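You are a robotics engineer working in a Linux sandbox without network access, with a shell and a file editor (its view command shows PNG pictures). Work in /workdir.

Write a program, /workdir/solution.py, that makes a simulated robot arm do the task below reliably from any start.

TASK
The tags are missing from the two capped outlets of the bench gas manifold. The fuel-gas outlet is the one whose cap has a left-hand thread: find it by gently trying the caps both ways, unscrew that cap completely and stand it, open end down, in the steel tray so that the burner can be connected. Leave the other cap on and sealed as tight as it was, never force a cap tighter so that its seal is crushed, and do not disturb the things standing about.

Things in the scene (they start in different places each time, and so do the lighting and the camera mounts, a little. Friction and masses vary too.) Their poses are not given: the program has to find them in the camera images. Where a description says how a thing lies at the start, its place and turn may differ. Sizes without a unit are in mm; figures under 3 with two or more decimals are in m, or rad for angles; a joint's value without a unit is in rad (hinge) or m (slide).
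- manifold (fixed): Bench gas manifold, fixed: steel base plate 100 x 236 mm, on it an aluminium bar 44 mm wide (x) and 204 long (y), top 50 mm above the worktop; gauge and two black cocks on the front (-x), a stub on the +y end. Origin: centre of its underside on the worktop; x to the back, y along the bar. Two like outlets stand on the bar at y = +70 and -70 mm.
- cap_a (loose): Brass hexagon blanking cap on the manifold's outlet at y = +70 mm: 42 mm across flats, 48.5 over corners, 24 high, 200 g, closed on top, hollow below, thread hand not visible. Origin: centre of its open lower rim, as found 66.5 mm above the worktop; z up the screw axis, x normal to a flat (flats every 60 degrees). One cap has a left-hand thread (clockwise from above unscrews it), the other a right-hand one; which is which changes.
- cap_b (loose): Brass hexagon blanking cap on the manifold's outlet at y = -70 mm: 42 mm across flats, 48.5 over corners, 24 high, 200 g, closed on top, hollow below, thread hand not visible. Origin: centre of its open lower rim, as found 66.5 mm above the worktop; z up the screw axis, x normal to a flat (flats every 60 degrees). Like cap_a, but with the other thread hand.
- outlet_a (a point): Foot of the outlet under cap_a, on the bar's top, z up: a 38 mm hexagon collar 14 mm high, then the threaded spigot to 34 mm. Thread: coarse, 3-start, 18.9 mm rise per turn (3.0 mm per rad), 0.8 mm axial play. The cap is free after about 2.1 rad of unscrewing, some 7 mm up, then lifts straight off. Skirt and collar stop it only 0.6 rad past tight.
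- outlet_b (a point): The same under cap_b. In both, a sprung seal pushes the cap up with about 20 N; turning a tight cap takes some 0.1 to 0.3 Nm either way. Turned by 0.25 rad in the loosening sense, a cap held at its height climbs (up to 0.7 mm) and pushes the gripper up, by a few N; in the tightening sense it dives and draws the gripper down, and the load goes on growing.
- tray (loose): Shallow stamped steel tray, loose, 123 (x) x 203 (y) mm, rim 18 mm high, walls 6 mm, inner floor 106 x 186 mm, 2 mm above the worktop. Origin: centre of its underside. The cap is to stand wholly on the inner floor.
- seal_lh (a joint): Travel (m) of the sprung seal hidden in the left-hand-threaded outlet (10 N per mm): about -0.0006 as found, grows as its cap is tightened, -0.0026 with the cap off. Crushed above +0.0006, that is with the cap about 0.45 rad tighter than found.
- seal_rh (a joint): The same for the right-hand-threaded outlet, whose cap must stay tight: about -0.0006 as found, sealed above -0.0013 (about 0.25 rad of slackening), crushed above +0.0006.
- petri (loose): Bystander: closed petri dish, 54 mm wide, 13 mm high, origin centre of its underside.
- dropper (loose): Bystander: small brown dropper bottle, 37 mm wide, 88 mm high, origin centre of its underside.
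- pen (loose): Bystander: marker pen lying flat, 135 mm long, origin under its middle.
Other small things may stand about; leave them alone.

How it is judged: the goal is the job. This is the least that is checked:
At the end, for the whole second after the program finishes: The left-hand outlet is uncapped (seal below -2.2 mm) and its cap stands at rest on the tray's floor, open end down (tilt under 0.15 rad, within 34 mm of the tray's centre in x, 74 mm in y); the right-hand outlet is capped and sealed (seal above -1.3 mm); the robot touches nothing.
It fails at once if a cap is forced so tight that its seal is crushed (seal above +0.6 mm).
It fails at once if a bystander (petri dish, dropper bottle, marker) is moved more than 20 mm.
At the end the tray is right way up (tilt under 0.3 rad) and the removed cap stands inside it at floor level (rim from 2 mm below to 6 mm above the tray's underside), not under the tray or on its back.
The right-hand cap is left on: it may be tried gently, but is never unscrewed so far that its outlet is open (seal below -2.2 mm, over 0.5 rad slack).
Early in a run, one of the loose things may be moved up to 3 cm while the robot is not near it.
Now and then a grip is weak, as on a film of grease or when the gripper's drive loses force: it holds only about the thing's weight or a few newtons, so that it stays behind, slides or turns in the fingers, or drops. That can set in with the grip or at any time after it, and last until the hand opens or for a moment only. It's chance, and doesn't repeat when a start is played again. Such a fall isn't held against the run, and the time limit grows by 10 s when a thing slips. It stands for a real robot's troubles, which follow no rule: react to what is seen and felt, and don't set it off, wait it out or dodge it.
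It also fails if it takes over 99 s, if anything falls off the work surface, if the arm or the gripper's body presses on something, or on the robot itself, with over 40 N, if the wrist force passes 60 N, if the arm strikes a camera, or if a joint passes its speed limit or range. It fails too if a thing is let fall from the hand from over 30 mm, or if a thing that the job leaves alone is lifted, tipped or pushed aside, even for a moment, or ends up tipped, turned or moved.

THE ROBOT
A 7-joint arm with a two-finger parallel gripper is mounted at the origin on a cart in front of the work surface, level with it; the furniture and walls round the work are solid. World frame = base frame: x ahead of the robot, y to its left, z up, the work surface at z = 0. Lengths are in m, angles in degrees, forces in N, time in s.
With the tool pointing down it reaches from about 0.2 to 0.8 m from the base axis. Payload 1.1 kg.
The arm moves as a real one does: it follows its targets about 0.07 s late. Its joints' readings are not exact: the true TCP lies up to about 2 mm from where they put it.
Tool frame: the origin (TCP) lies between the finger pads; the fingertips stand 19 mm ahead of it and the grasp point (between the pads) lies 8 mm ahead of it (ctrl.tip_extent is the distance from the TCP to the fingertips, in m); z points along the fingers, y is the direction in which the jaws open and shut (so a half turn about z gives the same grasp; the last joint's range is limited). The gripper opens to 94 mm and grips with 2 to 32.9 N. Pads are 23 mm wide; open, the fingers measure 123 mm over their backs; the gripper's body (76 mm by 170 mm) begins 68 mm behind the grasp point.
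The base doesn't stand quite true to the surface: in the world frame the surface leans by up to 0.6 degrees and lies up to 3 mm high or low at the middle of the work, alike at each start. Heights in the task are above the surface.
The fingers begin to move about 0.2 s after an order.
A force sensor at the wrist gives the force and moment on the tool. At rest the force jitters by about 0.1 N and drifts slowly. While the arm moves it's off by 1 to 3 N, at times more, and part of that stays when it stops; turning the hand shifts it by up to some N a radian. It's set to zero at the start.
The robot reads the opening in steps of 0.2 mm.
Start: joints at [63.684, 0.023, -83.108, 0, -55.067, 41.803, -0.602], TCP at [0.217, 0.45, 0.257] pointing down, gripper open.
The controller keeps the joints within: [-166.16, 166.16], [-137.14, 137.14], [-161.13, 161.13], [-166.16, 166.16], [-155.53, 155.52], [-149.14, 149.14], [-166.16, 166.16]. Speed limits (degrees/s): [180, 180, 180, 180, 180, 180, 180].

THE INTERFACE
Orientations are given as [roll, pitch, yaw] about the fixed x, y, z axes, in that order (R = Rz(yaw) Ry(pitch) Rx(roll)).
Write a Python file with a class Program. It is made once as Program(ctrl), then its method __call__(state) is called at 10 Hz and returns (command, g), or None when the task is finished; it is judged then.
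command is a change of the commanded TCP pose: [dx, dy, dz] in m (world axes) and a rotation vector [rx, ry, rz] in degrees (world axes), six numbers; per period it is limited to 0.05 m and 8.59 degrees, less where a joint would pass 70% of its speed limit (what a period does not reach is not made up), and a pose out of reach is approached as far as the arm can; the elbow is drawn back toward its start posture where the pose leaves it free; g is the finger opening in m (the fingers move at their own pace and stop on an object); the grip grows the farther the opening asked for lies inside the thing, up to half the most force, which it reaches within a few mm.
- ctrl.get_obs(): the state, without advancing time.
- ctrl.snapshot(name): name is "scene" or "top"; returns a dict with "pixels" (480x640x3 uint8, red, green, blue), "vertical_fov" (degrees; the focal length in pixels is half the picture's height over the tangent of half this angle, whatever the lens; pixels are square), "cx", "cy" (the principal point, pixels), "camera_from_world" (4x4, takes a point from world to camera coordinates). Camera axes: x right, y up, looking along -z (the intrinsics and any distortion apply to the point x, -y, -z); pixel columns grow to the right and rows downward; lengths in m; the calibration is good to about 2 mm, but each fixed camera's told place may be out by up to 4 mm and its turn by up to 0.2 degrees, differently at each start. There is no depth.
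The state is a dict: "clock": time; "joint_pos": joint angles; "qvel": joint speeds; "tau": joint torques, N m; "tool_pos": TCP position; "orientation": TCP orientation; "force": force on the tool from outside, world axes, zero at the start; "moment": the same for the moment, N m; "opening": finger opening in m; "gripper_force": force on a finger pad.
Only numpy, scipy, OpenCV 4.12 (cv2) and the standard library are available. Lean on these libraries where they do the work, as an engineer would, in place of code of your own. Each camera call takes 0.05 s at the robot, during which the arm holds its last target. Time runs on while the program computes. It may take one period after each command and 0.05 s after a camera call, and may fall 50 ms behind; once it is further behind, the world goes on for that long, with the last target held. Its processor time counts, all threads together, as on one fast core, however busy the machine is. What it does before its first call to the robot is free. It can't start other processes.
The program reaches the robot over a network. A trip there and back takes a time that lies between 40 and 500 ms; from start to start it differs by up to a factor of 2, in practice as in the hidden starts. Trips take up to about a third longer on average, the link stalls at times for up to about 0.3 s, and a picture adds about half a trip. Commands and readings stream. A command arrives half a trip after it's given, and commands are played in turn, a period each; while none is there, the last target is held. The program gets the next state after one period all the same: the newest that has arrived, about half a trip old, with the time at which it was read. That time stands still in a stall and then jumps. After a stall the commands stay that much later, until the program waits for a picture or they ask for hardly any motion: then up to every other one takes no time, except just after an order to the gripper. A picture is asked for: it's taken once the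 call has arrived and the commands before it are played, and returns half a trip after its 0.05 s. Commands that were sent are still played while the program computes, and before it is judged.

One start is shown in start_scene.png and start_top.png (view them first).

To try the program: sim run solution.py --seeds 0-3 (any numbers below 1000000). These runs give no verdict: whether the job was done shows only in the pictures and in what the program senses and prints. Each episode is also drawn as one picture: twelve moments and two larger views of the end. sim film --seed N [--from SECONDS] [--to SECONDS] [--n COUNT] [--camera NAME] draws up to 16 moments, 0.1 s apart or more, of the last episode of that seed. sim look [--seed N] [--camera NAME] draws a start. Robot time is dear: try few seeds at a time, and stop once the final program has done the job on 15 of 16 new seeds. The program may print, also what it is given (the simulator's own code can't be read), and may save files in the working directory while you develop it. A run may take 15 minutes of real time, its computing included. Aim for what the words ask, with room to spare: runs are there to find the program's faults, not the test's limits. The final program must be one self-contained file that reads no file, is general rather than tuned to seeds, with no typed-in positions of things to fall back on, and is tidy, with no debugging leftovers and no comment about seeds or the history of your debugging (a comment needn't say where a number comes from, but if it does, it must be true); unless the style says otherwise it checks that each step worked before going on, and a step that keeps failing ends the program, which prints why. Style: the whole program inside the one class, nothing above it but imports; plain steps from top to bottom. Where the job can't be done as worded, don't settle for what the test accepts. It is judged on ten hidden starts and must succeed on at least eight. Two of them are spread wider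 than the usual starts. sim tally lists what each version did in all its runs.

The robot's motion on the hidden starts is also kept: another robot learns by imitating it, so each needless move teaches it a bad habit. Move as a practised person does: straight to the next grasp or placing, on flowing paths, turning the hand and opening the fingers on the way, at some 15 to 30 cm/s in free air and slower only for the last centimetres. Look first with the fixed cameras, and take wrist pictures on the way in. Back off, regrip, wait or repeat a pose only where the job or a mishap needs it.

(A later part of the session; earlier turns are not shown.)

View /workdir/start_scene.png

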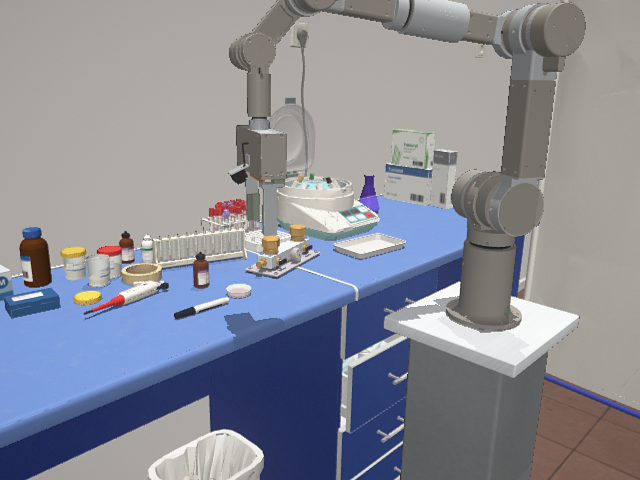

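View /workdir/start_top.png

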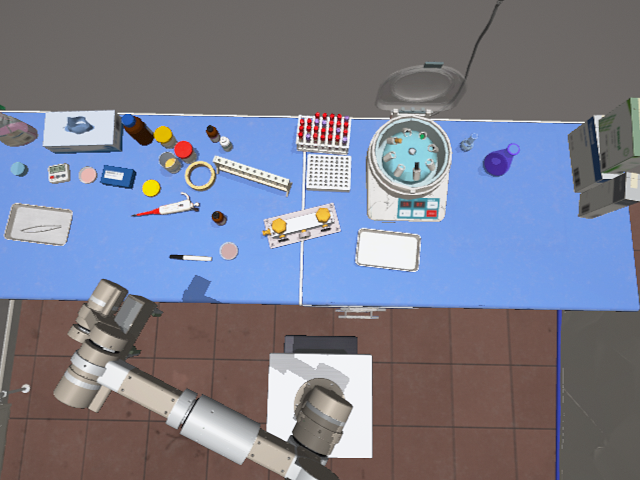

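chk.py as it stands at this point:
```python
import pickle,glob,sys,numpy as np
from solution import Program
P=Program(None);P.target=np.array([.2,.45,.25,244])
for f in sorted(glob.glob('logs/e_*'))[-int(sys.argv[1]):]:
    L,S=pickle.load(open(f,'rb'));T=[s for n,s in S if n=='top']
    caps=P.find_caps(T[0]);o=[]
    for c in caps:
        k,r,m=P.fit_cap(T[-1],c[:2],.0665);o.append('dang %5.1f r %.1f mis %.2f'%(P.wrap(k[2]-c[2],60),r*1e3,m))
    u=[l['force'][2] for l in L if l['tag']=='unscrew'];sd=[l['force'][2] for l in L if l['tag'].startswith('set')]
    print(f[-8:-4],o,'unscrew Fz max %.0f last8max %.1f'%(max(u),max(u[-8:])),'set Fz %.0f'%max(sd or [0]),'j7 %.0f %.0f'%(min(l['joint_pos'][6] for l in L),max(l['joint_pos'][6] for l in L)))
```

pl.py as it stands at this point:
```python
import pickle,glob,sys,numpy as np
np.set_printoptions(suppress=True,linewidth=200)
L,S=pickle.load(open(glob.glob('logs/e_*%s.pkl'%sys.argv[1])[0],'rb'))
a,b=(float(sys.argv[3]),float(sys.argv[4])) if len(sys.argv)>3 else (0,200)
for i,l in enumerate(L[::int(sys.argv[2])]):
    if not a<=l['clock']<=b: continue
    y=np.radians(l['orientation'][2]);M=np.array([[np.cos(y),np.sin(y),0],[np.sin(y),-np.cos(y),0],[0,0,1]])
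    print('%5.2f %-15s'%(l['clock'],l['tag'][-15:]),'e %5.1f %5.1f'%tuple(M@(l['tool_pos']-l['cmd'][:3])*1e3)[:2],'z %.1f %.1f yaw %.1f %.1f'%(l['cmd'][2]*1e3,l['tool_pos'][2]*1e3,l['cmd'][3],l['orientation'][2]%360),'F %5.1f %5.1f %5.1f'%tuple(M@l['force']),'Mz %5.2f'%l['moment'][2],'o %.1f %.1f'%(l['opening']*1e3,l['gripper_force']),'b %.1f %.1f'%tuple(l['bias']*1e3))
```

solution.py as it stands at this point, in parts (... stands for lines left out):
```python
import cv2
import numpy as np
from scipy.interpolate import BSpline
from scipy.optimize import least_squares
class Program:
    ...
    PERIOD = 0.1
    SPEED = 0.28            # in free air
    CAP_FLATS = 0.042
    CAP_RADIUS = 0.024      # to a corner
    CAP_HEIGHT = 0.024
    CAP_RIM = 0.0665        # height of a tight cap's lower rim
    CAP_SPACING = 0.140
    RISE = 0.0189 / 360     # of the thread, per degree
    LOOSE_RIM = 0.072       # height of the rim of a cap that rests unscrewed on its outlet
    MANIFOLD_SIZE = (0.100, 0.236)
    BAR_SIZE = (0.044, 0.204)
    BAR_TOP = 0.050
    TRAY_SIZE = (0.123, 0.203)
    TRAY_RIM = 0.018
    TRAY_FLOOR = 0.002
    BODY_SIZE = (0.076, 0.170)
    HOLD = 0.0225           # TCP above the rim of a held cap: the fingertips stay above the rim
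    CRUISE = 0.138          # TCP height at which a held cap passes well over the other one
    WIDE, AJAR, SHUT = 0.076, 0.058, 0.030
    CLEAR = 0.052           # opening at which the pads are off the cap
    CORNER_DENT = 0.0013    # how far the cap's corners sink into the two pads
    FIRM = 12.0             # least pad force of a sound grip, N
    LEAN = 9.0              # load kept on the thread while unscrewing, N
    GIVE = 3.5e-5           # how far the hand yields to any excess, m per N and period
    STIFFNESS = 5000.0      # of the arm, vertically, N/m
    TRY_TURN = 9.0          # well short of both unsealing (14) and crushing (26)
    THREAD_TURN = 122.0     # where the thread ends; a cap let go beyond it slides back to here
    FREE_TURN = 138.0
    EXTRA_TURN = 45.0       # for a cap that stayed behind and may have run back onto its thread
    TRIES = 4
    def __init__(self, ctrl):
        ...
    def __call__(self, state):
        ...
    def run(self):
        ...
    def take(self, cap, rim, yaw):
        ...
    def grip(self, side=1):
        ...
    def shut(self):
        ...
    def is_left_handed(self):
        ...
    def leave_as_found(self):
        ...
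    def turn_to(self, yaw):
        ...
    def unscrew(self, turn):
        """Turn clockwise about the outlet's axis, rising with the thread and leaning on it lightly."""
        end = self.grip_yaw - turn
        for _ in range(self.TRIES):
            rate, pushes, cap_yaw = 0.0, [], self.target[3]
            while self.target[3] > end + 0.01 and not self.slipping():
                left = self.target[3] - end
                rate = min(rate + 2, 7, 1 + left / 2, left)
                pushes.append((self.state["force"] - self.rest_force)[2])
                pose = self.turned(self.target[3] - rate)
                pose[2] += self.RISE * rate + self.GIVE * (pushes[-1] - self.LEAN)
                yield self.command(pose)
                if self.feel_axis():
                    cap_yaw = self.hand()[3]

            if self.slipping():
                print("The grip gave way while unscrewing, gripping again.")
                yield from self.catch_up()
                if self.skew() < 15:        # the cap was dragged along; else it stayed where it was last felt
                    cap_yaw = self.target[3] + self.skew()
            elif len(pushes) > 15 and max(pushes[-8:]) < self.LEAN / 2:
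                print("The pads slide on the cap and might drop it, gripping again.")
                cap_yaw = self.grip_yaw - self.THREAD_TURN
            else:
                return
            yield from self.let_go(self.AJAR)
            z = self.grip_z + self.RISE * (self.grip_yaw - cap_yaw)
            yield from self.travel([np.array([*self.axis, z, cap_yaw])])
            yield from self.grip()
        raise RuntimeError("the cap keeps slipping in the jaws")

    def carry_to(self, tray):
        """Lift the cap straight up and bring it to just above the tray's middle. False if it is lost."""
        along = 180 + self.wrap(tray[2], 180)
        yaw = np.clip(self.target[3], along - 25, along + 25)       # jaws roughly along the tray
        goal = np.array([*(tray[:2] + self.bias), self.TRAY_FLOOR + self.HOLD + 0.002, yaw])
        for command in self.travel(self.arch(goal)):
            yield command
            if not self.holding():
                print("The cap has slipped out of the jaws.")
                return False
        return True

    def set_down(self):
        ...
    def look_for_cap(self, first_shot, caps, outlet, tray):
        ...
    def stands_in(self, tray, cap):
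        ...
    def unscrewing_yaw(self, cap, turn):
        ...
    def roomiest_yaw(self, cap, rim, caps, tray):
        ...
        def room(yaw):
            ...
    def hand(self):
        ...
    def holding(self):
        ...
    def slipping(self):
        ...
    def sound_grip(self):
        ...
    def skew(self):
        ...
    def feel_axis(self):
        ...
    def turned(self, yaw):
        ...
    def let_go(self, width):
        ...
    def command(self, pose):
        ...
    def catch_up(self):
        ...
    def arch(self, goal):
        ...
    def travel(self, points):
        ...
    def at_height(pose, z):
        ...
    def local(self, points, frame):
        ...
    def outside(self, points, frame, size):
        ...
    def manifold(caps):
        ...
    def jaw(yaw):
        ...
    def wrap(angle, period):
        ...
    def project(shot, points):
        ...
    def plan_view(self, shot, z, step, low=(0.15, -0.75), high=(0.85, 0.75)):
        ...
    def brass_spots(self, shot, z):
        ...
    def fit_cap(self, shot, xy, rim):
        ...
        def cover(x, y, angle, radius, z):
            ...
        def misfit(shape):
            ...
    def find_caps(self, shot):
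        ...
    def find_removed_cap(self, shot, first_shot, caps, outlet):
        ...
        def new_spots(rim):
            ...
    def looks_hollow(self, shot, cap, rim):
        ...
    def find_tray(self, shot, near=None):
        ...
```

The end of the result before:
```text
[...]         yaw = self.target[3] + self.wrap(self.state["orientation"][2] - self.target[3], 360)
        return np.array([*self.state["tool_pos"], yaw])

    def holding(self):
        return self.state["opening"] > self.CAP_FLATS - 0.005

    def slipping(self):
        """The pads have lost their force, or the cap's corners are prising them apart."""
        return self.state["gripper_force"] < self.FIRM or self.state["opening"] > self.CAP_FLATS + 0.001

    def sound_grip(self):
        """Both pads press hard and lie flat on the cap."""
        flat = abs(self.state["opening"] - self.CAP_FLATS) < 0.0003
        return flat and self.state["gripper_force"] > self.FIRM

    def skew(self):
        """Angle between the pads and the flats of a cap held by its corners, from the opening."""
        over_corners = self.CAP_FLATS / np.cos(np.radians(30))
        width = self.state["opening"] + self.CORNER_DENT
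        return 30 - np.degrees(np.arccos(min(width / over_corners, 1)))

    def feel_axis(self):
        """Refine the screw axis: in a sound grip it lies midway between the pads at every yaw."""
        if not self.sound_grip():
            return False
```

```bash
cd /workdir; python3 - <<'E'
s=open('solution.py').read()
s=s.replace("                cap_yaw = self.grip_yaw - self.THREAD_TURN\n","                cap_yaw = end\n")
s=s.replace("            z = self.grip_z + self.RISE *","            cap_yaw = max(cap_yaw, self.grip_yaw - self.THREAD_TURN)\n            z = self.grip_z + self.RISE *")
open('solution.py','w').write(s)
E
cat > ends.py <<'E'
import cv2,numpy as np,glob,sys,os
ims=[]
for s in range(int(sys.argv[1]),int(sys.argv[2])+1):
    im=cv2.imread(max(glob.glob('pics/film_*_%d.png'%s),key=os.path.getmtime))[675:]
    a=np.hstack([cv2.resize(im[150:300,150:470],None,fx=1.5,fy=1.5,interpolation=cv2.INTER_CUBIC),cv2.resize(im[160:310,750:1070],None,fx=1.5,fy=1.5,interpolation=cv2.INTER_CUBIC)])
    cv2.putText(a,str(s),(5,18),0,.6,(0,0,255),2);ims.append(a)
cv2.imwrite('a.png',np.vstack([np.hstack(ims[i:i+2]) for i in range(0,len(ims),2)]))
E
sim run solution.py --seeds 100-107 | grep -v drawn; python3 ends.py 100 107
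```

View /workdir/a.png

```text
seed 100: ran (17.82 s, 0.21 s of it while the program computed)
  peaks (forces smoothed over 0.04 s; joint_speed as a share of its limit): {'wrist_N': 14.79, 'joint_speed': 0.4}
  printed:
    Clockwise against anticlockwise: lift +15.2 N, drag -0.12 Nm.
    The pads slide on the cap and might drop it, gripping again.
    Done: the left-hand cap stands in the tray.
seed 101: ran (19.57 s, 0.2 s of it while the program computed)
  peaks (forces smoothed over 0.04 s; joint_speed as a share of its limit): {'wrist_N': 13.72, 'joint_speed': 0.5}
  printed:
    Clockwise against anticlockwise: lift -11.3 N, drag +0.20 Nm.
    Clockwise against anticlockwise: lift +13.7 N, drag -0.23 Nm.
    Done: the left-hand cap stands in the tray.
seed 102: ran (19.32 s, 0.29 s of it while the program computed)
  peaks (forces smoothed over 0.04 s; joint_speed as a share of its limit): {'wrist_N': 17.39, 'joint_speed': 0.51}
  printed:
    Clockwise against anticlockwise: lift -10.1 N, drag +0.15 Nm.
    Clockwise against anticlockwise: lift +12.3 N, drag -0.15 Nm.
    Done: the left-hand cap stands in the tray.
seed 103: ran (14.57 s, 0.19 s of it while the program computed)
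  peaks (forces smoothed over 0.04 s; joint_speed as a share of its limit): {'wrist_N': 23.38, 'joint_speed': 0.48}
  printed:
    Clockwise against anticlockwise: lift +4.5 N, drag -0.10 Nm.
    Done: the left-hand cap stands in the tray.
seed 104: ran (14.65 s, 0.28 s of it while the program computed)
  peaks (forces smoothed over 0.04 s; joint_speed as a share of its limit): {'wrist_N': 15.87, 'joint_speed': 0.42}
  printed:
    Clockwise against anticlockwise: lift +6.6 N, drag -0.12 Nm.
    Done: the left-hand cap stands in the tray.
seed 105: ran (26.87 s, 0.19 s of it while the program computed)
  peaks (forces smoothed over 0.04 s; joint_speed as a share of its limit): {'wrist_N': 19.74, 'joint_speed': 0.48}
  printed:
    Clockwise against anticlockwise: lift -1.4 N, drag +0.21 Nm.
    No clear answer, gripping again.
    The grip is weak, gripping again.
    The grip is weak, gripping again.
    The cap is askew in the jaws, gripping again.
    Clockwise against anticlockwise: lift -11.7 N, drag +0.20 Nm.
    Clockwise against anticlockwise: lift +12.4 N, drag -0.19 Nm.
    Done: the left-hand cap stands in the tray.
seed 106: ran (15.12 s, 0.31 s of it while the program computed)
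  peaks (forces smoothed over 0.04 s; joint_speed as a share of its limit): {'wrist_N': 19.87, 'joint_speed': 0.41}
  printed:
    Clockwise against anticlockwise: lift +14.2 N, drag -0.14 Nm.
    Done: the left-hand cap stands in the tray.
seed 107: ran (19.65 s, 0.26 s of it while the program computed)
  peaks (forces smoothed over 0.04 s; joint_speed as a share of its limit): {'wrist_N': 15.65, 'joint_speed': 0.51}
  printed:
    Clockwise against anticlockwise: lift -8.9 N, drag +0.13 Nm.
    Clockwise against anticlockwise: lift +15.8 N, drag -0.19 Nm.
    Done: the left-hand cap stands in the tray.
8 run
```

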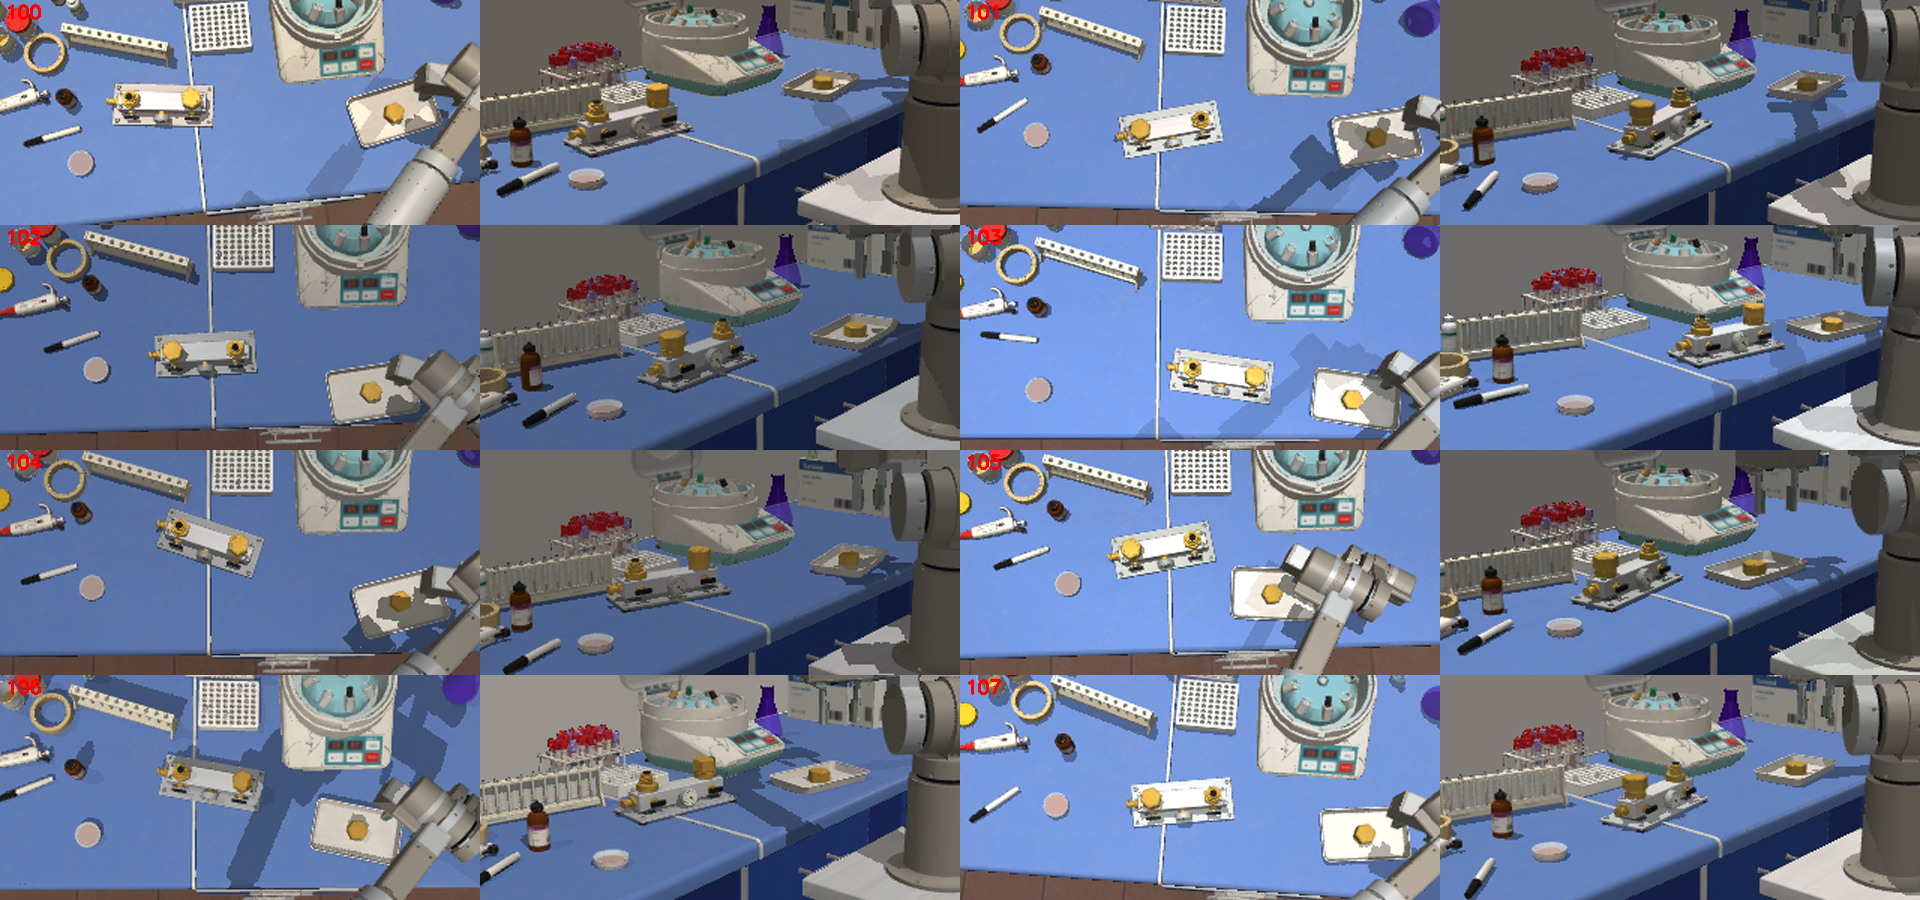

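```bash
cd /workdir; cat solution.py wrap.txt > dev.py; sim run dev.py --seeds 100 | grep -v drawn; sim run dev.py --seeds 105 | grep -v drawn; python3 chk.py 2; python3 pl.py 2335 1 5.4 8.2; k=$(ls logs | tail -2 | head -1 | sed 's/.*\(....\).pkl/\1/'); python3 pl.py $k 1 5 8.2
```

```text
seed 100: ran (18.14 s, 0.17 s of it while the program computed)
  peaks (forces smoothed over 0.04 s; joint_speed as a share of its limit): {'wrist_N': 14.66, 'joint_speed': 0.4}
  printed:
    tray 0.0 [ 0.47  -0.422 10.   ]
    Clockwise against anticlockwise: lift +14.0 N, drag -0.11 Nm.
    The pads slide on the cap and might drop it, gripping again.
    tray 10.4083 [ 0.48  -0.404 10.   ]
    tray 16.3917 [ 0.478 -0.402 10.   ]
    Done: the left-hand cap stands in the tray.
    /workdir/logs/e_179921933473.pkl bias [2.47063758 5.82794269]
1 run
seed 105: ran (18.42 s, 0.28 s of it while the program computed)
  peaks (forces smoothed over 0.04 s; joint_speed as a share of its limit): {'wrist_N': 22.55, 'joint_speed': 0.48}
  printed:
    tray 0.0 [ 0.418 -0.19  -5.   ]
    Clockwise against anticlockwise: lift -10.5 N, drag +0.11 Nm.
    Clockwise against anticlockwise: lift +12.3 N, drag -0.19 Nm.
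    tray 12.175 [ 0.432 -0.168 -5.   ]
    tray 16.7083 [ 0.432 -0.168 -5.   ]
    Done: the left-hand cap stands in the tray.
    /workdir/logs/e_179921946057.pkl bias [-0.58048156 -3.74510282]
1 run
3473 ['dang  22.3 r 20.2 mis 0.26', 'dang  -0.0 r 23.8 mis 0.06'] unscrew Fz max 14 last8max 1.0 set Fz 12 j7 -29 123
6057 ['dang  -0.7 r 23.9 mis 0.10', 'dang -10.8 r 19.8 mis 0.20'] unscrew Fz max 15 last8max 15.4 set Fz 13 j7 -88 58
 5.50 is_left/let_go  e   0.0   0.7 z 90.1 91.1 yaw 251.6 251.9 F  -0.5  -0.5   1.9 Mz  0.12 o 45.1 2.6 b 4.9 -1.0
 5.58 is_left/let_go  e  -0.0   0.6 z 90.1 91.1 yaw 251.6 251.6 F  -0.8  -0.4   2.2 Mz  0.10 o 45.1 2.5 b 4.9 -1.0
 5.68 is_left/let_go  e   0.0   0.6 z 90.1 91.1 yaw 251.6 251.6 F  -0.6  -0.3   2.1 Mz  0.10 o 45.1 2.6 b 4.9 -1.0
 5.76 is_left/let_go  e   0.0   0.6 z 90.1 91.1 yaw 251.6 251.5 F  -0.6  -0.3   2.1 Mz  0.10 o 45.1 2.6 b 4.9 -1.0
 5.90 is_left/let_go  e   0.1   0.8 z 90.1 90.9 yaw 251.6 251.5 F  -0.1   0.1  -0.1 Mz -0.00 o 48.3 0.0 b 4.9 -1.0
 6.00 _left/grip/shut e  -0.0   0.6 z 90.1 90.6 yaw 251.6 251.5 F  -0.2  -0.3  -0.1 Mz -0.00 o 56.8 0.0 b 4.9 -1.0
 6.09 _left/grip/shut e  -0.1   0.5 z 90.1 90.5 yaw 251.6 251.5 F  -0.5  -0.3  -0.2 Mz  0.00 o 57.8 0.0 b 4.9 -1.0
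 6.20 _left/grip/shut e  -0.2   0.4 z 90.1 90.5 yaw 251.6 251.5 F  -0.5  -0.3  -0.1 Mz -0.01 o 58.0 0.0 b 4.9 -1.0
 6.29 _left/grip/shut e  -0.2   0.3 z 90.1 90.5 yaw 251.6 251.5 F  -0.2  -0.2  -0.0 Mz -0.00 o 58.0 0.0 b 4.9 -1.0
 6.39 _left/grip/shut e  -0.2   0.2 z 90.1 90.5 yaw 251.6 251.5 F  -0.2  -0.3   0.0 Mz -0.01 o 55.6 0.0 b 4.9 -1.0
 6.46 _left/grip/shut e  -0.2   0.5 z 90.1 90.5 yaw 251.6 251.5 F  -1.5   2.9   0.1 Mz  0.04 o 45.3 4.1 b 4.9 -1.0
 6.60 _left/grip/shut e  -0.2   0.6 z 90.1 90.4 yaw 251.6 251.5 F  -2.8   2.3   1.1 Mz  0.00 o 44.7 16.4 b 4.9 -1.0
 6.69 _left/grip/shut e   0.2   0.4 z 90.1 90.4 yaw 251.6 251.5 F  -0.4   0.8  -0.5 Mz  0.10 o 44.0 7.0 b 4.9 -1.0
 6.79 _left/grip/shut e   0.6   0.3 z 90.1 90.4 yaw 251.6 251.5 F   0.2   1.5  -0.1 Mz  0.09 o 43.4 5.2 b 4.9 -1.0
 6.88 _left/grip/shut e   0.6  -0.0 z 90.1 90.4 yaw 251.6 251.5 F   0.1   1.2  -0.1 Mz  0.08 o 43.4 5.2 b 4.9 -1.0
 6.98 _left/grip/shut e   0.6  -0.0 z 90.1 90.4 yaw 251.6 251.5 F   0.2   1.3  -0.0 Mz  0.08 o 43.4 5.2 b 4.9 -1.0
 7.09 _left/grip/shut e   0.6  -0.0 z 90.1 90.4 yaw 251.6 251.5 F   0.2   1.3  -0.1 Mz  0.09 o 43.4 5.2 b 4.9 -1.0
 7.20 eft/grip/let_go e   0.6  -0.0 z 90.1 90.4 yaw 251.6 251.5 F   0.4   2.0   0.3 Mz  0.10 o 43.4 5.2 b 4.9 -1.0
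 7.29 eft/grip/let_go e   0.5  -0.0 z 90.1 90.4 yaw 251.6 251.5 F   0.5   2.3   0.4 Mz  0.10 o 43.4 5.2 b 4.9 -1.0
 7.38 eft/grip/let_go e   0.5  -0.0 z 90.1 90.4 yaw 251.6 251.5 F   0.5   2.8   0.3 Mz  0.09 o 43.4 5.2 b 4.9 -1.0
 7.49 eft/grip/let_go e   0.5  -0.1 z 90.1 90.4 yaw 251.6 251.5 F   0.5   3.1   0.3 Mz  0.10 o 43.4 5.2 b 4.9 -1.0
 7.60 eft/grip/let_go e   0.5  -0.2 z 90.1 90.4 yaw 251.6 251.5 F   0.8   1.3   0.3 Mz  0.05 o 44.2 0.8 b 4.9 -1.0
 7.68 eft/grip/travel e  -0.1  -1.2 z 90.1 90.5 yaw 251.6 251.5 F  -0.2  -0.5  -0.3 Mz -0.01 o 54.3 0.0 b 4.9 -1.0
 7.78 _left/grip/shut e  -0.1  -1.2 z 90.1 90.5 yaw 251.6 251.5 F  -0.2  -0.7  -0.1 Mz -0.00 o 57.6 0.0 b 4.9 -1.0
 7.86 _left/grip/shut e  -0.0  -1.2 z 90.1 90.5 yaw 251.6 251.5 F  -0.5  -0.7  -0.3 Mz -0.01 o 57.8 0.0 b 4.9 -1.0
 7.98 _left/grip/shut e  -0.2  -1.1 z 90.1 90.5 yaw 251.6 251.5 F  -0.9  -0.5  -0.3 Mz -0.00 o 58.0 0.0 b 4.9 -1.0
 8.08 _left/grip/shut e  -0.6  -0.5 z 90.1 90.5 yaw 251.6 251.6 F  -0.4  -0.6  -0.5 Mz -0.00 o 58.0 0.0 b 4.9 -1.0
 8.19 _left/grip/shut e  -0.7  -0.3 z 90.1 90.5 yaw 251.6 251.6 F  -0.4  -0.6  -0.3 Mz -0.02 o 57.8 0.0 b 4.9 -1.0
 5.00 is_left/turn_to e   0.1  -0.8 z 90.3 89.6 yaw 209.7 223.4 F  -1.7   0.5  -0.3 Mz -0.01 o 42.0 16.4 b 1.7 4.9
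 5.11 is_left/turn_to e   0.1  -0.8 z 90.3 89.7 yaw 207.2 221.0 F  -0.6   1.5   3.2 Mz  0.07 o 42.0 16.4 b 1.8 5.0
 5.21 is_left/turn_to e   0.1  -0.6 z 90.3 89.8 yaw 206.2 217.7 F  -0.0   2.1   8.0 Mz  0.09 o 42.0 16.4 b 2.0 5.1
 5.29 is_left/turn_to e   0.0  -0.4 z 90.3 89.8 yaw 206.2 214.6 F   1.3   2.3  10.1 Mz  0.10 o 42.0 16.5 b 2.1 5.3
 5.39 is_left/turn_to e   0.0  -0.2 z 90.3 89.9 yaw 206.2 211.0 F   2.1   2.7  11.0 Mz  0.10 o 42.0 16.5 b 2.4 5.5
 5.51 is_left/turn_to e   0.0   0.0 z 90.3 89.9 yaw 206.2 207.9 F   1.9   3.0  10.6 Mz  0.10 o 42.0 16.5 b 2.7 5.8
 5.57 is_left/turn_to e   0.0   0.0 z 90.3 90.0 yaw 206.2 207.0 F   1.8   2.7  11.1 Mz  0.09 o 42.0 16.5 b 2.9 6.0
 5.69 unscrew         e   0.0  -0.1 z 90.5 90.0 yaw 204.2 206.4 F   1.9   1.9  11.3 Mz  0.09 o 42.0 16.5 b 3.0 6.1
 5.81 unscrew         e   0.0  -0.5 z 90.7 90.0 yaw 200.2 206.4 F   1.8   1.8  11.4 Mz  0.10 o 42.0 16.5 b 3.1 6.1
 5.88 unscrew         e   0.1  -1.1 z 91.1 90.0 yaw 194.2 206.4 F   1.7   1.5  11.3 Mz  0.09 o 42.0 16.5 b 3.1 6.2
 6.02 unscrew         e   0.3  -1.8 z 91.6 90.0 yaw 187.2 206.1 F   1.4   1.3  11.9 Mz  0.10 o 42.0 16.5 b 3.2 6.2
 6.11 unscrew         e   0.5  -2.3 z 92.1 90.0 yaw 180.2 204.4 F   1.8   0.9  13.5 Mz  0.08 o 42.0 16.5 b 3.2 6.2
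 6.21 unscrew         e   0.7  -2.6 z 92.6 90.2 yaw 173.2 200.7 F   2.0   1.9  13.5 Mz  0.08 o 42.0 16.5 b 3.2 6.2
 6.31 unscrew         e   0.7  -2.8 z 93.1 90.3 yaw 166.2 195.0 F   1.9   1.6  13.7 Mz  0.07 o 42.0 16.5 b 3.3 6.3
 6.42 unscrew         e   0.7  -2.8 z 93.6 90.6 yaw 159.2 187.6 F   2.2   0.5  11.2 Mz  0.06 o 42.0 16.5 b 3.3 6.3
 6.51 unscrew         e   0.7  -2.8 z 94.0 90.8 yaw 152.2 181.2 F   1.8   0.3  10.2 Mz  0.05 o 42.0 16.4 b 3.3 6.3
 6.59 unscrew         e   0.8  -3.0 z 94.3 91.0 yaw 145.2 175.4 F   1.2  -1.2   7.9 Mz  0.02 o 42.0 16.4 b 3.2 6.2
 6.67 unscrew         e   0.9  -3.2 z 94.5 91.3 yaw 138.2 170.1 F  -0.6   0.7   6.3 Mz  0.04 o 42.0 16.4 b 3.2 6.2
 6.81 unscrew         e   0.8  -3.2 z 94.6 91.8 yaw 131.2 160.2 F   2.5   0.4   1.0 Mz  0.04 o 42.0 16.4 b 3.1 6.2
 6.89 unscrew         e   0.9  -3.5 z 94.6 92.1 yaw 124.2 154.4 F   2.6   1.3  -0.3 Mz  0.03 o 42.0 16.4 b 3.0 6.1
 6.97 unscrew         e   0.9  -3.6 z 94.6 92.6 yaw 117.2 148.6 F   0.4   2.2  -1.1 Mz  0.02 o 42.0 16.4 b 3.0 6.1
 7.11 unscrew         e   0.8  -3.5 z 94.5 93.4 yaw 110.2 139.2 F   0.5   2.0  -3.8 Mz  0.02 o 42.0 16.4 b 2.9 6.0
 7.22 unscrew         e   0.8  -3.5 z 94.5 93.6 yaw 103.2 131.6 F   1.0   1.8  -2.1 Mz  0.03 o 42.0 16.4 b 2.8 6.0
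 7.31 unscrew         e   0.8  -3.6 z 94.5 93.9 yaw 96.2 125.2 F   0.8   1.0  -0.9 Mz  0.03 o 42.0 16.4 b 2.7 5.9
 7.42 unscrew         e   0.8  -3.6 z 94.5 94.0 yaw 89.2 117.6 F   2.6   1.3  -1.9 Mz  0.03 o 42.0 16.4 b 2.6 5.9
 7.51 unscrew         e   0.8  -3.7 z 94.5 94.3 yaw 82.2 111.2 F   2.6   2.0   0.6 Mz  0.05 o 42.0 16.4 b 2.5 5.9
 7.61 unscrew         e   0.6  -3.5 z 94.4 94.8 yaw 78.7 104.2 F   1.0   0.4   0.9 Mz  0.04 o 42.0 16.4 b 2.5 5.8
 7.69 unscrew         e   0.4  -3.1 z 94.2 94.8 yaw 77.2 98.4 F   1.3  -0.2   0.8 Mz  0.03 o 42.0 16.4 b 2.4 5.8
 7.78 unscrew/let_go  e   0.4  -2.4 z 94.2 95.0 yaw 77.2 92.6 F   1.9   0.0   1.4 Mz  0.04 o 42.0 16.4 b 2.3 5.8
 7.92 unscrew/let_go  e   0.4  -1.6 z 94.2 95.5 yaw 77.2 83.2 F   2.6   0.8   3.4 Mz  0.04 o 42.0 16.4 b 2.3 5.8
 7.99 unscrew/let_go  e   0.5  -1.3 z 94.2 95.6 yaw 77.2 80.1 F   3.3   0.6   3.9 Mz  0.04 o 42.0 16.4 b 2.3 5.8
 8.11 unscrew/let_go  e   0.6  -1.1 z 94.2 95.7 yaw 77.2 77.8 F   2.5  -0.0   3.7 Mz  0.03 o 42.0 16.4 b 2.3 5.8
 8.20 unscrew/let_go  e   0.7  -1.0 z 94.2 95.7 yaw 77.2 77.4 F   2.3  -0.3   4.5 Mz  0.03 o 42.0 16.4 b 2.3 5.8
```

```bash
cd /workdir; python3 - <<'E'
s=open('solution.py').read()
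def rep(a,b):
    global s
    assert s.count(a)==1,a
    s=s.replace(a,b)
rep('''            if self.slipping():
                print("The grip gave way while unscrewing''','''            # A cap that has climbed past the hand and hardly pushes on it is sliding through the pads.
            lag = self.thread_height(self.hand()[3]) - self.hand()[2]
            sliding = lag > 0.003 and max(pushes[-8:], default=self.LEAN) < self.LEAN / 2
            if self.slipping():
                print("The grip gave way while unscrewing''')
rep("elif len(pushes) > 15 and max(pushes[-8:]) < self.LEAN / 2:","elif sliding:")
rep("            z = self.grip_z + self.RISE * (self.grip_yaw - cap_yaw)\n","")
rep("[*self.axis, z, cap_yaw]","[*self.axis, self.thread_height(cap_yaw), cap_yaw]")
rep('''    def carry_to(''','''    def thread_height(self, yaw):
        """The height to which the thread takes a hand that turns with the cap."""
        return self.grip_z + self.RISE * (self.grip_yaw - yaw)

    def carry_to(''')
open('solution.py','w').write(s)
import pickle,glob,numpy as np
for f in sorted(glob.glob('logs/e_*'))[2:]:
    L,S=pickle.load(open(f,'rb'));I=[i for i,l in enumerate(L) if l['tag']=='unscrew']
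    if len(I)>26 or I[-1]-I[0]>26: continue
    a,b=L[I[0]-1],L[I[-1]+1]
    turned=(a['cmd'][3]+9-b['orientation'][2])%360
    print(f[-8:-4],'lag %.1f  Fz8 %.1f'%((a['cmd'][2]+turned*.0189/360-b['tool_pos'][2])*1e3,max(L[i]['force'][2] for i in I[-8:])),end=' | ')
E
echo; sim run solution.py --seeds 200-207 | grep -v drawn; python3 ends.py 200 207
```

View /workdir/a.png

```text
1962 lag 0.5  Fz8 11.3 | 2600 lag 0.9  Fz8 18.8 | 2603 lag 1.0  Fz8 20.7 | 2807 lag 2.5  Fz8 2.7 | 8314 lag 1.1  Fz8 17.0 | 8413 lag 0.8  Fz8 15.0 | 9942 lag 1.3  Fz8 21.1 | 9952 lag 0.7  Fz8 20.8 | 2481 lag 1.1  Fz8 20.0 | 4221 lag 0.7  Fz8 8.7 | 4579 lag 2.7  Fz8 20.2 | 4954 lag 1.3  Fz8 16.5 | 6619 lag 0.5  Fz8 6.7 | 9845 lag 1.9  Fz8 11.3 | 0714 lag 2.0  Fz8 10.1 | 0978 lag 1.8  Fz8 13.1 | 0291 lag 2.1  Fz8 11.5 | 2335 lag 1.8  Fz8 9.3 | 4311 lag 2.4  Fz8 12.3 | 4391 lag 2.2  Fz8 16.5 | 7180 lag 2.1  Fz8 12.0 | 1407 lag 1.9  Fz8 11.4 | 3221 lag 2.0  Fz8 13.0 | 6057 lag 2.1  Fz8 15.4 | 
seed 200: ran (20.52 s, 0.23 s of it while the program computed)
  peaks (forces smoothed over 0.04 s; joint_speed as a share of its limit): {'wrist_N': 13.81, 'joint_speed': 0.4}
  printed:
    Clockwise against anticlockwise: lift +3.5 N, drag -0.17 Nm.
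    The pads slide on the cap and might drop it, gripping again.
    The cap is askew in the jaws, gripping again.
    The cap is askew in the jaws, gripping again.
    Done: the left-hand cap stands in the tray.
seed 201: ran (16.73 s, 0.29 s of it while the program computed)
  peaks (forces smoothed over 0.04 s; joint_speed as a share of its limit): {'wrist_N': 18.03, 'joint_speed': 0.4}
  printed:
    The grip is weak, gripping again.
    Clockwise against anticlockwise: lift +7.3 N, drag -0.21 Nm.
    Done: the left-hand cap stands in the tray.
seed 202: ran (20.47 s, 0.35 s of it while the program computed)
  peaks (forces smoothed over 0.04 s; joint_speed as a share of its limit): {'wrist_N': 18.33, 'joint_speed': 0.49}
  printed:
    Clockwise against anticlockwise: lift -8.9 N, drag +0.13 Nm.
    The grip is weak, gripping again.
    Clockwise against anticlockwise: lift +4.3 N, drag -0.26 Nm.
    Done: the left-hand cap stands in the tray.
seed 203: ran (14.82 s, 0.24 s of it while the program computed)
  peaks (forces smoothed over 0.04 s; joint_speed as a share of its limit): {'wrist_N': 24.81, 'joint_speed': 0.41}
  printed:
    Clockwise against anticlockwise: lift +4.9 N, drag -0.13 Nm.
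    Done: the left-hand cap stands in the tray.
seed 204: ran (15.32 s, 0.25 s of it while the program computed)
  peaks (forces smoothed over 0.04 s; joint_speed as a share of its limit): {'wrist_N': 21.97, 'joint_speed': 0.42}
  printed:
    Clockwise against anticlockwise: lift +12.6 N, drag -0.05 Nm.
    Done: the left-hand cap stands in the tray.
seed 205: ran (21.82 s, 0.28 s of it while the program computed)
  peaks (forces smoothed over 0.04 s; joint_speed as a share of its limit): {'wrist_N': 13.0, 'joint_speed': 0.39}
  printed:
    Clockwise against anticlockwise: lift -0.2 N, drag -0.13 Nm.
    No clear answer, gripping again.
    Clockwise against anticlockwise: lift +1.8 N, drag -0.16 Nm.
    No clear answer, gripping again.
    Clockwise against anticlockwise: lift +10.9 N, drag -0.24 Nm.
    Done: the left-hand cap stands in the tray.
seed 206: ran (19.03 s, 0.31 s of it while the program computed)
  peaks (forces smoothed over 0.04 s; joint_speed as a share of its limit): {'wrist_N': 14.08, 'joint_speed': 0.49}
  printed:
    Clockwise against anticlockwise: lift -11.0 N, drag +0.14 Nm.
    Clockwise against anticlockwise: lift +12.6 N, drag -0.15 Nm.
    Done: the left-hand cap stands in the tray.
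seed 207: ran (18.63 s, 0.28 s of it while the program computed)
  peaks (forces smoothed over 0.04 s; joint_speed as a share of its limit): {'wrist_N': 13.73, 'joint_speed': 0.52}
  printed:
    Clockwise against anticlockwise: lift -11.9 N, drag +0.16 Nm.
    Clockwise against anticlockwise: lift +12.2 N, drag -0.14 Nm.
    Done: the left-hand cap stands in the tray.
8 run
```

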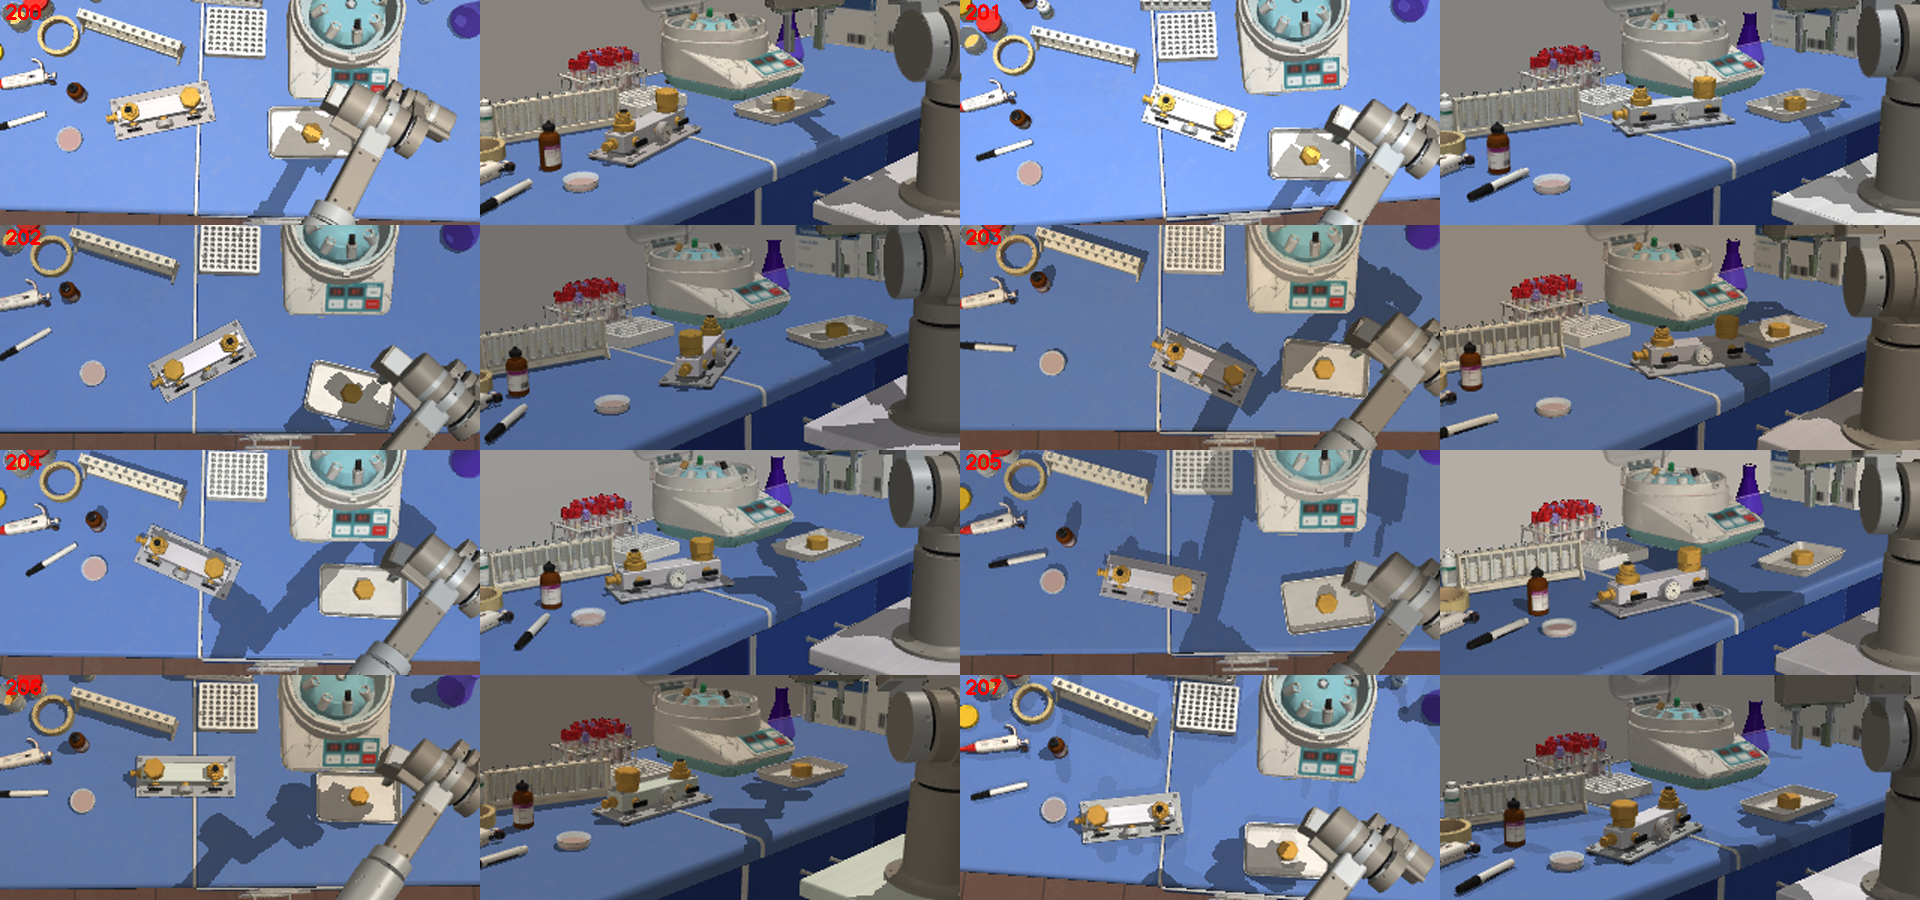

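```bash
cd /workdir; cat solution.py wrap.txt > dev.py; sim run dev.py --seeds 205 | grep -v drawn; sim run dev.py --seeds 200 | grep -v drawn; k=$(ls logs | tail -2 | head -1 | sed 's/.*\(....\).pkl/\1/'); python3 pl.py $k 1 2.8 6
```

```text
seed 205: ran (18.21 s, 0.28 s of it while the program computed)
  peaks (forces smoothed over 0.04 s; joint_speed as a share of its limit): {'wrist_N': 18.46, 'joint_speed': 0.4}
  printed:
    tray 0.0 [ 0.418 -0.314  5.   ]
    Clockwise against anticlockwise: lift -0.2 N, drag -0.13 Nm.
    No clear answer, gripping again.
    Clockwise against anticlockwise: lift +16.0 N, drag -0.24 Nm.
    tray 10.8167 [ 0.408 -0.296  5.   ]
    tray 16.4083 [ 0.408 -0.296  5.   ]
    Done: the left-hand cap stands in the tray.
    /workdir/logs/e_179921991613.pkl bias [1.35159478 1.10453305]
1 run
seed 200: ran (14.13 s, 0.3 s of it while the program computed)
  peaks (forces smoothed over 0.04 s; joint_speed as a share of its limit): {'wrist_N': 21.16, 'joint_speed': 0.4}
  printed:
    tray 0.0 [ 0.494 -0.226  0.   ]
    Clockwise against anticlockwise: lift +16.9 N, drag -0.19 Nm.
    tray 7.1417 [ 0.492 -0.2    0.   ]
    tray 12.4917 [ 0.492 -0.2    0.   ]
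    Done: the left-hand cap stands in the tray.
    /workdir/logs/e_179922000761.pkl bias [2.76532793 2.98102783]
1 run
 2.89 take/grip/shut  e  -0.7  -0.2 z 89.0 92.3 yaw 270.5 270.5 F   0.1  -0.0  -0.3 Mz  0.01 o 76.0 0.0 b 0.0 0.0
 3.02 take/grip/shut  e  -0.7  -0.1 z 89.0 90.1 yaw 270.5 270.5 F   0.0   0.0   0.1 Mz -0.01 o 76.0 0.0 b 0.0 0.0
 3.09 take/grip/shut  e  -0.7  -0.2 z 89.0 90.1 yaw 270.5 270.5 F   0.1  -0.2   0.3 Mz -0.01 o 76.0 0.0 b 0.0 0.0
 3.19 take/grip/shut  e  -0.7  -0.2 z 89.0 90.1 yaw 270.5 270.5 F   0.0  -0.1   0.4 Mz -0.00 o 66.3 0.0 b 0.0 0.0
 3.31 take/grip/shut  e  -0.7  -0.8 z 89.0 90.1 yaw 270.5 270.6 F   3.1  -9.1  -5.6 Mz -0.01 o 44.0 3.7 b 0.0 0.0
 3.39 take/grip/shut  e  -0.7  -1.9 z 89.0 90.1 yaw 270.5 270.5 F   0.1   0.1  -0.0 Mz -0.00 o 42.0 16.4 b 0.0 0.0
 3.50 take/grip/shut  e  -0.7  -0.0 z 89.0 90.1 yaw 270.5 270.5 F  -0.1  -0.8  -0.4 Mz -0.01 o 42.0 16.4 b 0.0 0.0
 3.61 take            e  -0.7   0.0 z 90.1 90.1 yaw 270.5 270.5 F  -0.5  -2.0  -1.0 Mz -0.01 o 42.0 16.4 b 0.0 0.0
 3.72 is_left/turn_to e  -0.7   0.0 z 90.1 90.1 yaw 271.9 270.5 F  -0.8  -2.8  -1.5 Mz -0.01 o 42.0 16.4 b 0.0 0.0
 3.82 is_left/turn_to e  -0.0  -0.2 z 90.1 89.9 yaw 275.0 270.5 F  -1.5  -3.7  12.4 Mz  0.00 o 42.0 16.4 b 1.6 0.0
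 3.91 is_left/turn_to e  -0.0  -0.1 z 90.1 89.9 yaw 278.1 270.6 F  -1.0  -3.6   9.0 Mz -0.01 o 42.0 16.4 b 1.8 0.0
 3.98 is_left/turn_to e  -0.0  -0.1 z 90.1 89.9 yaw 279.5 270.9 F  -0.9  -4.0   8.4 Mz -0.06 o 42.0 16.4 b 1.8 0.0
 4.10 is_left/turn_to e  -0.0  -0.1 z 90.1 89.9 yaw 279.5 272.9 F  -0.2  -4.2   8.6 Mz -0.13 o 42.0 16.4 b 1.8 0.0
 4.22 is_left/turn_to e  -0.0   0.0 z 90.1 89.8 yaw 279.5 276.3 F  -0.8  -4.6   3.6 Mz -0.22 o 42.0 16.4 b 1.7 -0.1
 4.32 is_left/turn_to e  -0.0   0.0 z 90.1 89.7 yaw 279.5 278.5 F  -0.2  -3.7   1.5 Mz -0.22 o 42.0 16.4 b 1.7 -0.2
 4.41 is_left/turn_to e  -0.0   0.1 z 90.1 89.6 yaw 278.5 279.3 F  -0.3  -5.2   6.4 Mz -0.17 o 42.0 16.4 b 1.7 -0.3
 4.51 is_left/turn_to e  -0.0   0.1 z 90.1 89.7 yaw 275.9 279.5 F  -0.2  -4.8   4.1 Mz -0.16 o 42.0 16.4 b 1.7 -0.5
 4.60 is_left/turn_to e  -0.0   0.2 z 90.1 89.7 yaw 272.4 279.5 F  -0.1  -4.7   2.8 Mz -0.17 o 42.0 16.4 b 1.7 -0.6
 4.72 is_left/turn_to e  -0.0   0.3 z 90.1 89.7 yaw 268.6 279.2 F  -0.5  -4.8   1.6 Mz -0.07 o 42.0 16.4 b 1.8 -0.7
 4.80 is_left/turn_to e  -0.0   0.4 z 90.1 89.8 yaw 265.1 277.8 F   0.2  -4.5   1.9 Mz  0.01 o 42.0 16.4 b 1.8 -0.8
 4.90 is_left/turn_to e  -0.0   0.5 z 90.1 90.0 yaw 262.5 275.0 F   0.0  -3.1   2.7 Mz  0.08 o 42.0 16.4 b 1.7 -0.9
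 5.02 is_left/turn_to e  -0.0   0.5 z 90.1 90.1 yaw 261.5 270.9 F  -0.5  -2.1   2.6 Mz  0.12 o 42.0 16.4 b 1.7 -0.8
 5.09 is_left/turn_to e  -0.0   0.4 z 90.1 90.1 yaw 261.5 268.1 F  -1.6  -2.2   2.8 Mz  0.11 o 42.0 16.4 b 1.7 -0.4
 5.22 is_left/turn_to e  -0.0   0.4 z 90.1 90.2 yaw 261.5 264.2 F  -2.2  -1.8   4.6 Mz  0.07 o 42.0 16.4 b 1.6 0.3
 5.32 is_left/turn_to e   0.0   0.3 z 90.1 90.3 yaw 261.5 262.3 F  -1.2  -1.7   4.0 Mz  0.05 o 42.0 16.4 b 1.5 0.9
 5.39 is_left/let_go  e   0.0   0.3 z 90.1 90.4 yaw 261.5 261.7 F  -1.6  -1.8   2.7 Mz  0.04 o 42.0 16.4 b 1.5 1.3
 5.48 is_left/let_go  e   0.0   0.3 z 90.1 90.4 yaw 261.5 261.6 F  -1.8  -2.2   2.4 Mz  0.05 o 42.0 16.4 b 1.5 1.3
 5.60 is_left/let_go  e   0.0   0.3 z 90.1 90.4 yaw 261.5 261.6 F  -1.9  -2.6   2.4 Mz  0.04 o 42.0 16.4 b 1.5 1.3
 5.71 is_left/let_go  e   0.0   0.3 z 90.1 90.3 yaw 261.5 261.5 F  -1.6  -2.3   3.5 Mz  0.04 o 42.0 16.4 b 1.5 1.3
 5.82 is_left/let_go  e   0.0   0.3 z 90.1 90.3 yaw 261.5 261.5 F  -1.3  -2.4   2.0 Mz  0.02 o 42.2 1.1 b 1.5 1.3
 5.91 _left/grip/shut e   0.7   1.5 z 90.1 90.0 yaw 261.5 261.5 F   0.1  -0.2   0.0 Mz -0.01 o 53.5 0.0 b 1.5 1.3
```

```bash
cd /workdir; python3 - <<'E'
import pickle,glob,numpy as np
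rows=[]
for f in sorted(glob.glob('logs/e_*'))[2:]:
    L,S=pickle.load(open(f,'rb'))
    I=[i for i,l in enumerate(L) if l['tag']=='is_left/turn_to']
    for seg in np.split(I,np.where(np.diff(I)>1)[0]+1):
        T=L[seg[0]:seg[-1]+2]
        if max(l['opening'] for l in T)>.0423 or min(l['gripper_force'] for l in T)<12: continue
        c=np.array([l['cmd'][3] for l in T[:-1]]);hi,lo=c.max(),c.min()
        k=np.where(c>hi-1e-6)[0][-1]+1
        y=np.array([l['orientation'][2]%360 for l in T]);F=np.array([l['force'][2] for l in T]);z=np.array([l['tool_pos'][2]*1e3 for l in T]);M=np.array([l['moment'][2] for l in T])
        n=np.arange(len(T));A=(n<=k)&(abs(y-hi)<4.5);B=(n>k)&(abs(y-lo)<4.5)
        ease=-M[A].mean()-M[B].mean();s=np.sign(ease)
        rows.append([s*(F[-1]-F[k]),s*(z[-1]-z[k]),s*(F[B].mean()-F[A].mean()),s*(z[B].mean()-z[A].mean()),abs(ease)])
R=np.array(rows);print(len(R));np.set_printoptions(precision=2,suppress=True,linewidth=150)
print('dz last',np.sort(R[:,1])[:8],np.median(R[:,1]));print('dF last',np.sort(R[:,0])[:8]);print('ease',np.sort(R[:,4])[:6])
for k in (5,10,15,20):
    print(k,'last',np.sort(R[:,0]+k*R[:,1])[:6],'mean',np.sort(R[:,2]+k*R[:,3])[:6])
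E
```

```text
52
dz last [-0.04  0.06  0.15  0.17  0.19  0.22  0.24  0.24] 0.3896316808531921
dF last [-3.73  0.2   2.53  2.64  2.98  3.21  3.31  3.46]
ease [0.05 0.07 0.08 0.08 0.09 0.09]
5 last [-0.18  2.94  4.93  5.1   5.59  5.61] mean [2.68 2.92 4.63 4.81 4.96 4.98]
10 last [3.24 3.37 6.88 6.89 8.02 8.65] mean [2.87 5.46 6.16 6.67 7.12 7.16]
15 last [ 3.54  6.92  8.58  8.68  8.83 10.42] mean [2.81 6.99 7.69 8.24 8.3  8.86]
20 last [ 3.84  8.39 10.47 10.47 10.78 11.7 ] mean [ 2.76  6.41  9.21  9.93 10.52 10.54]
```

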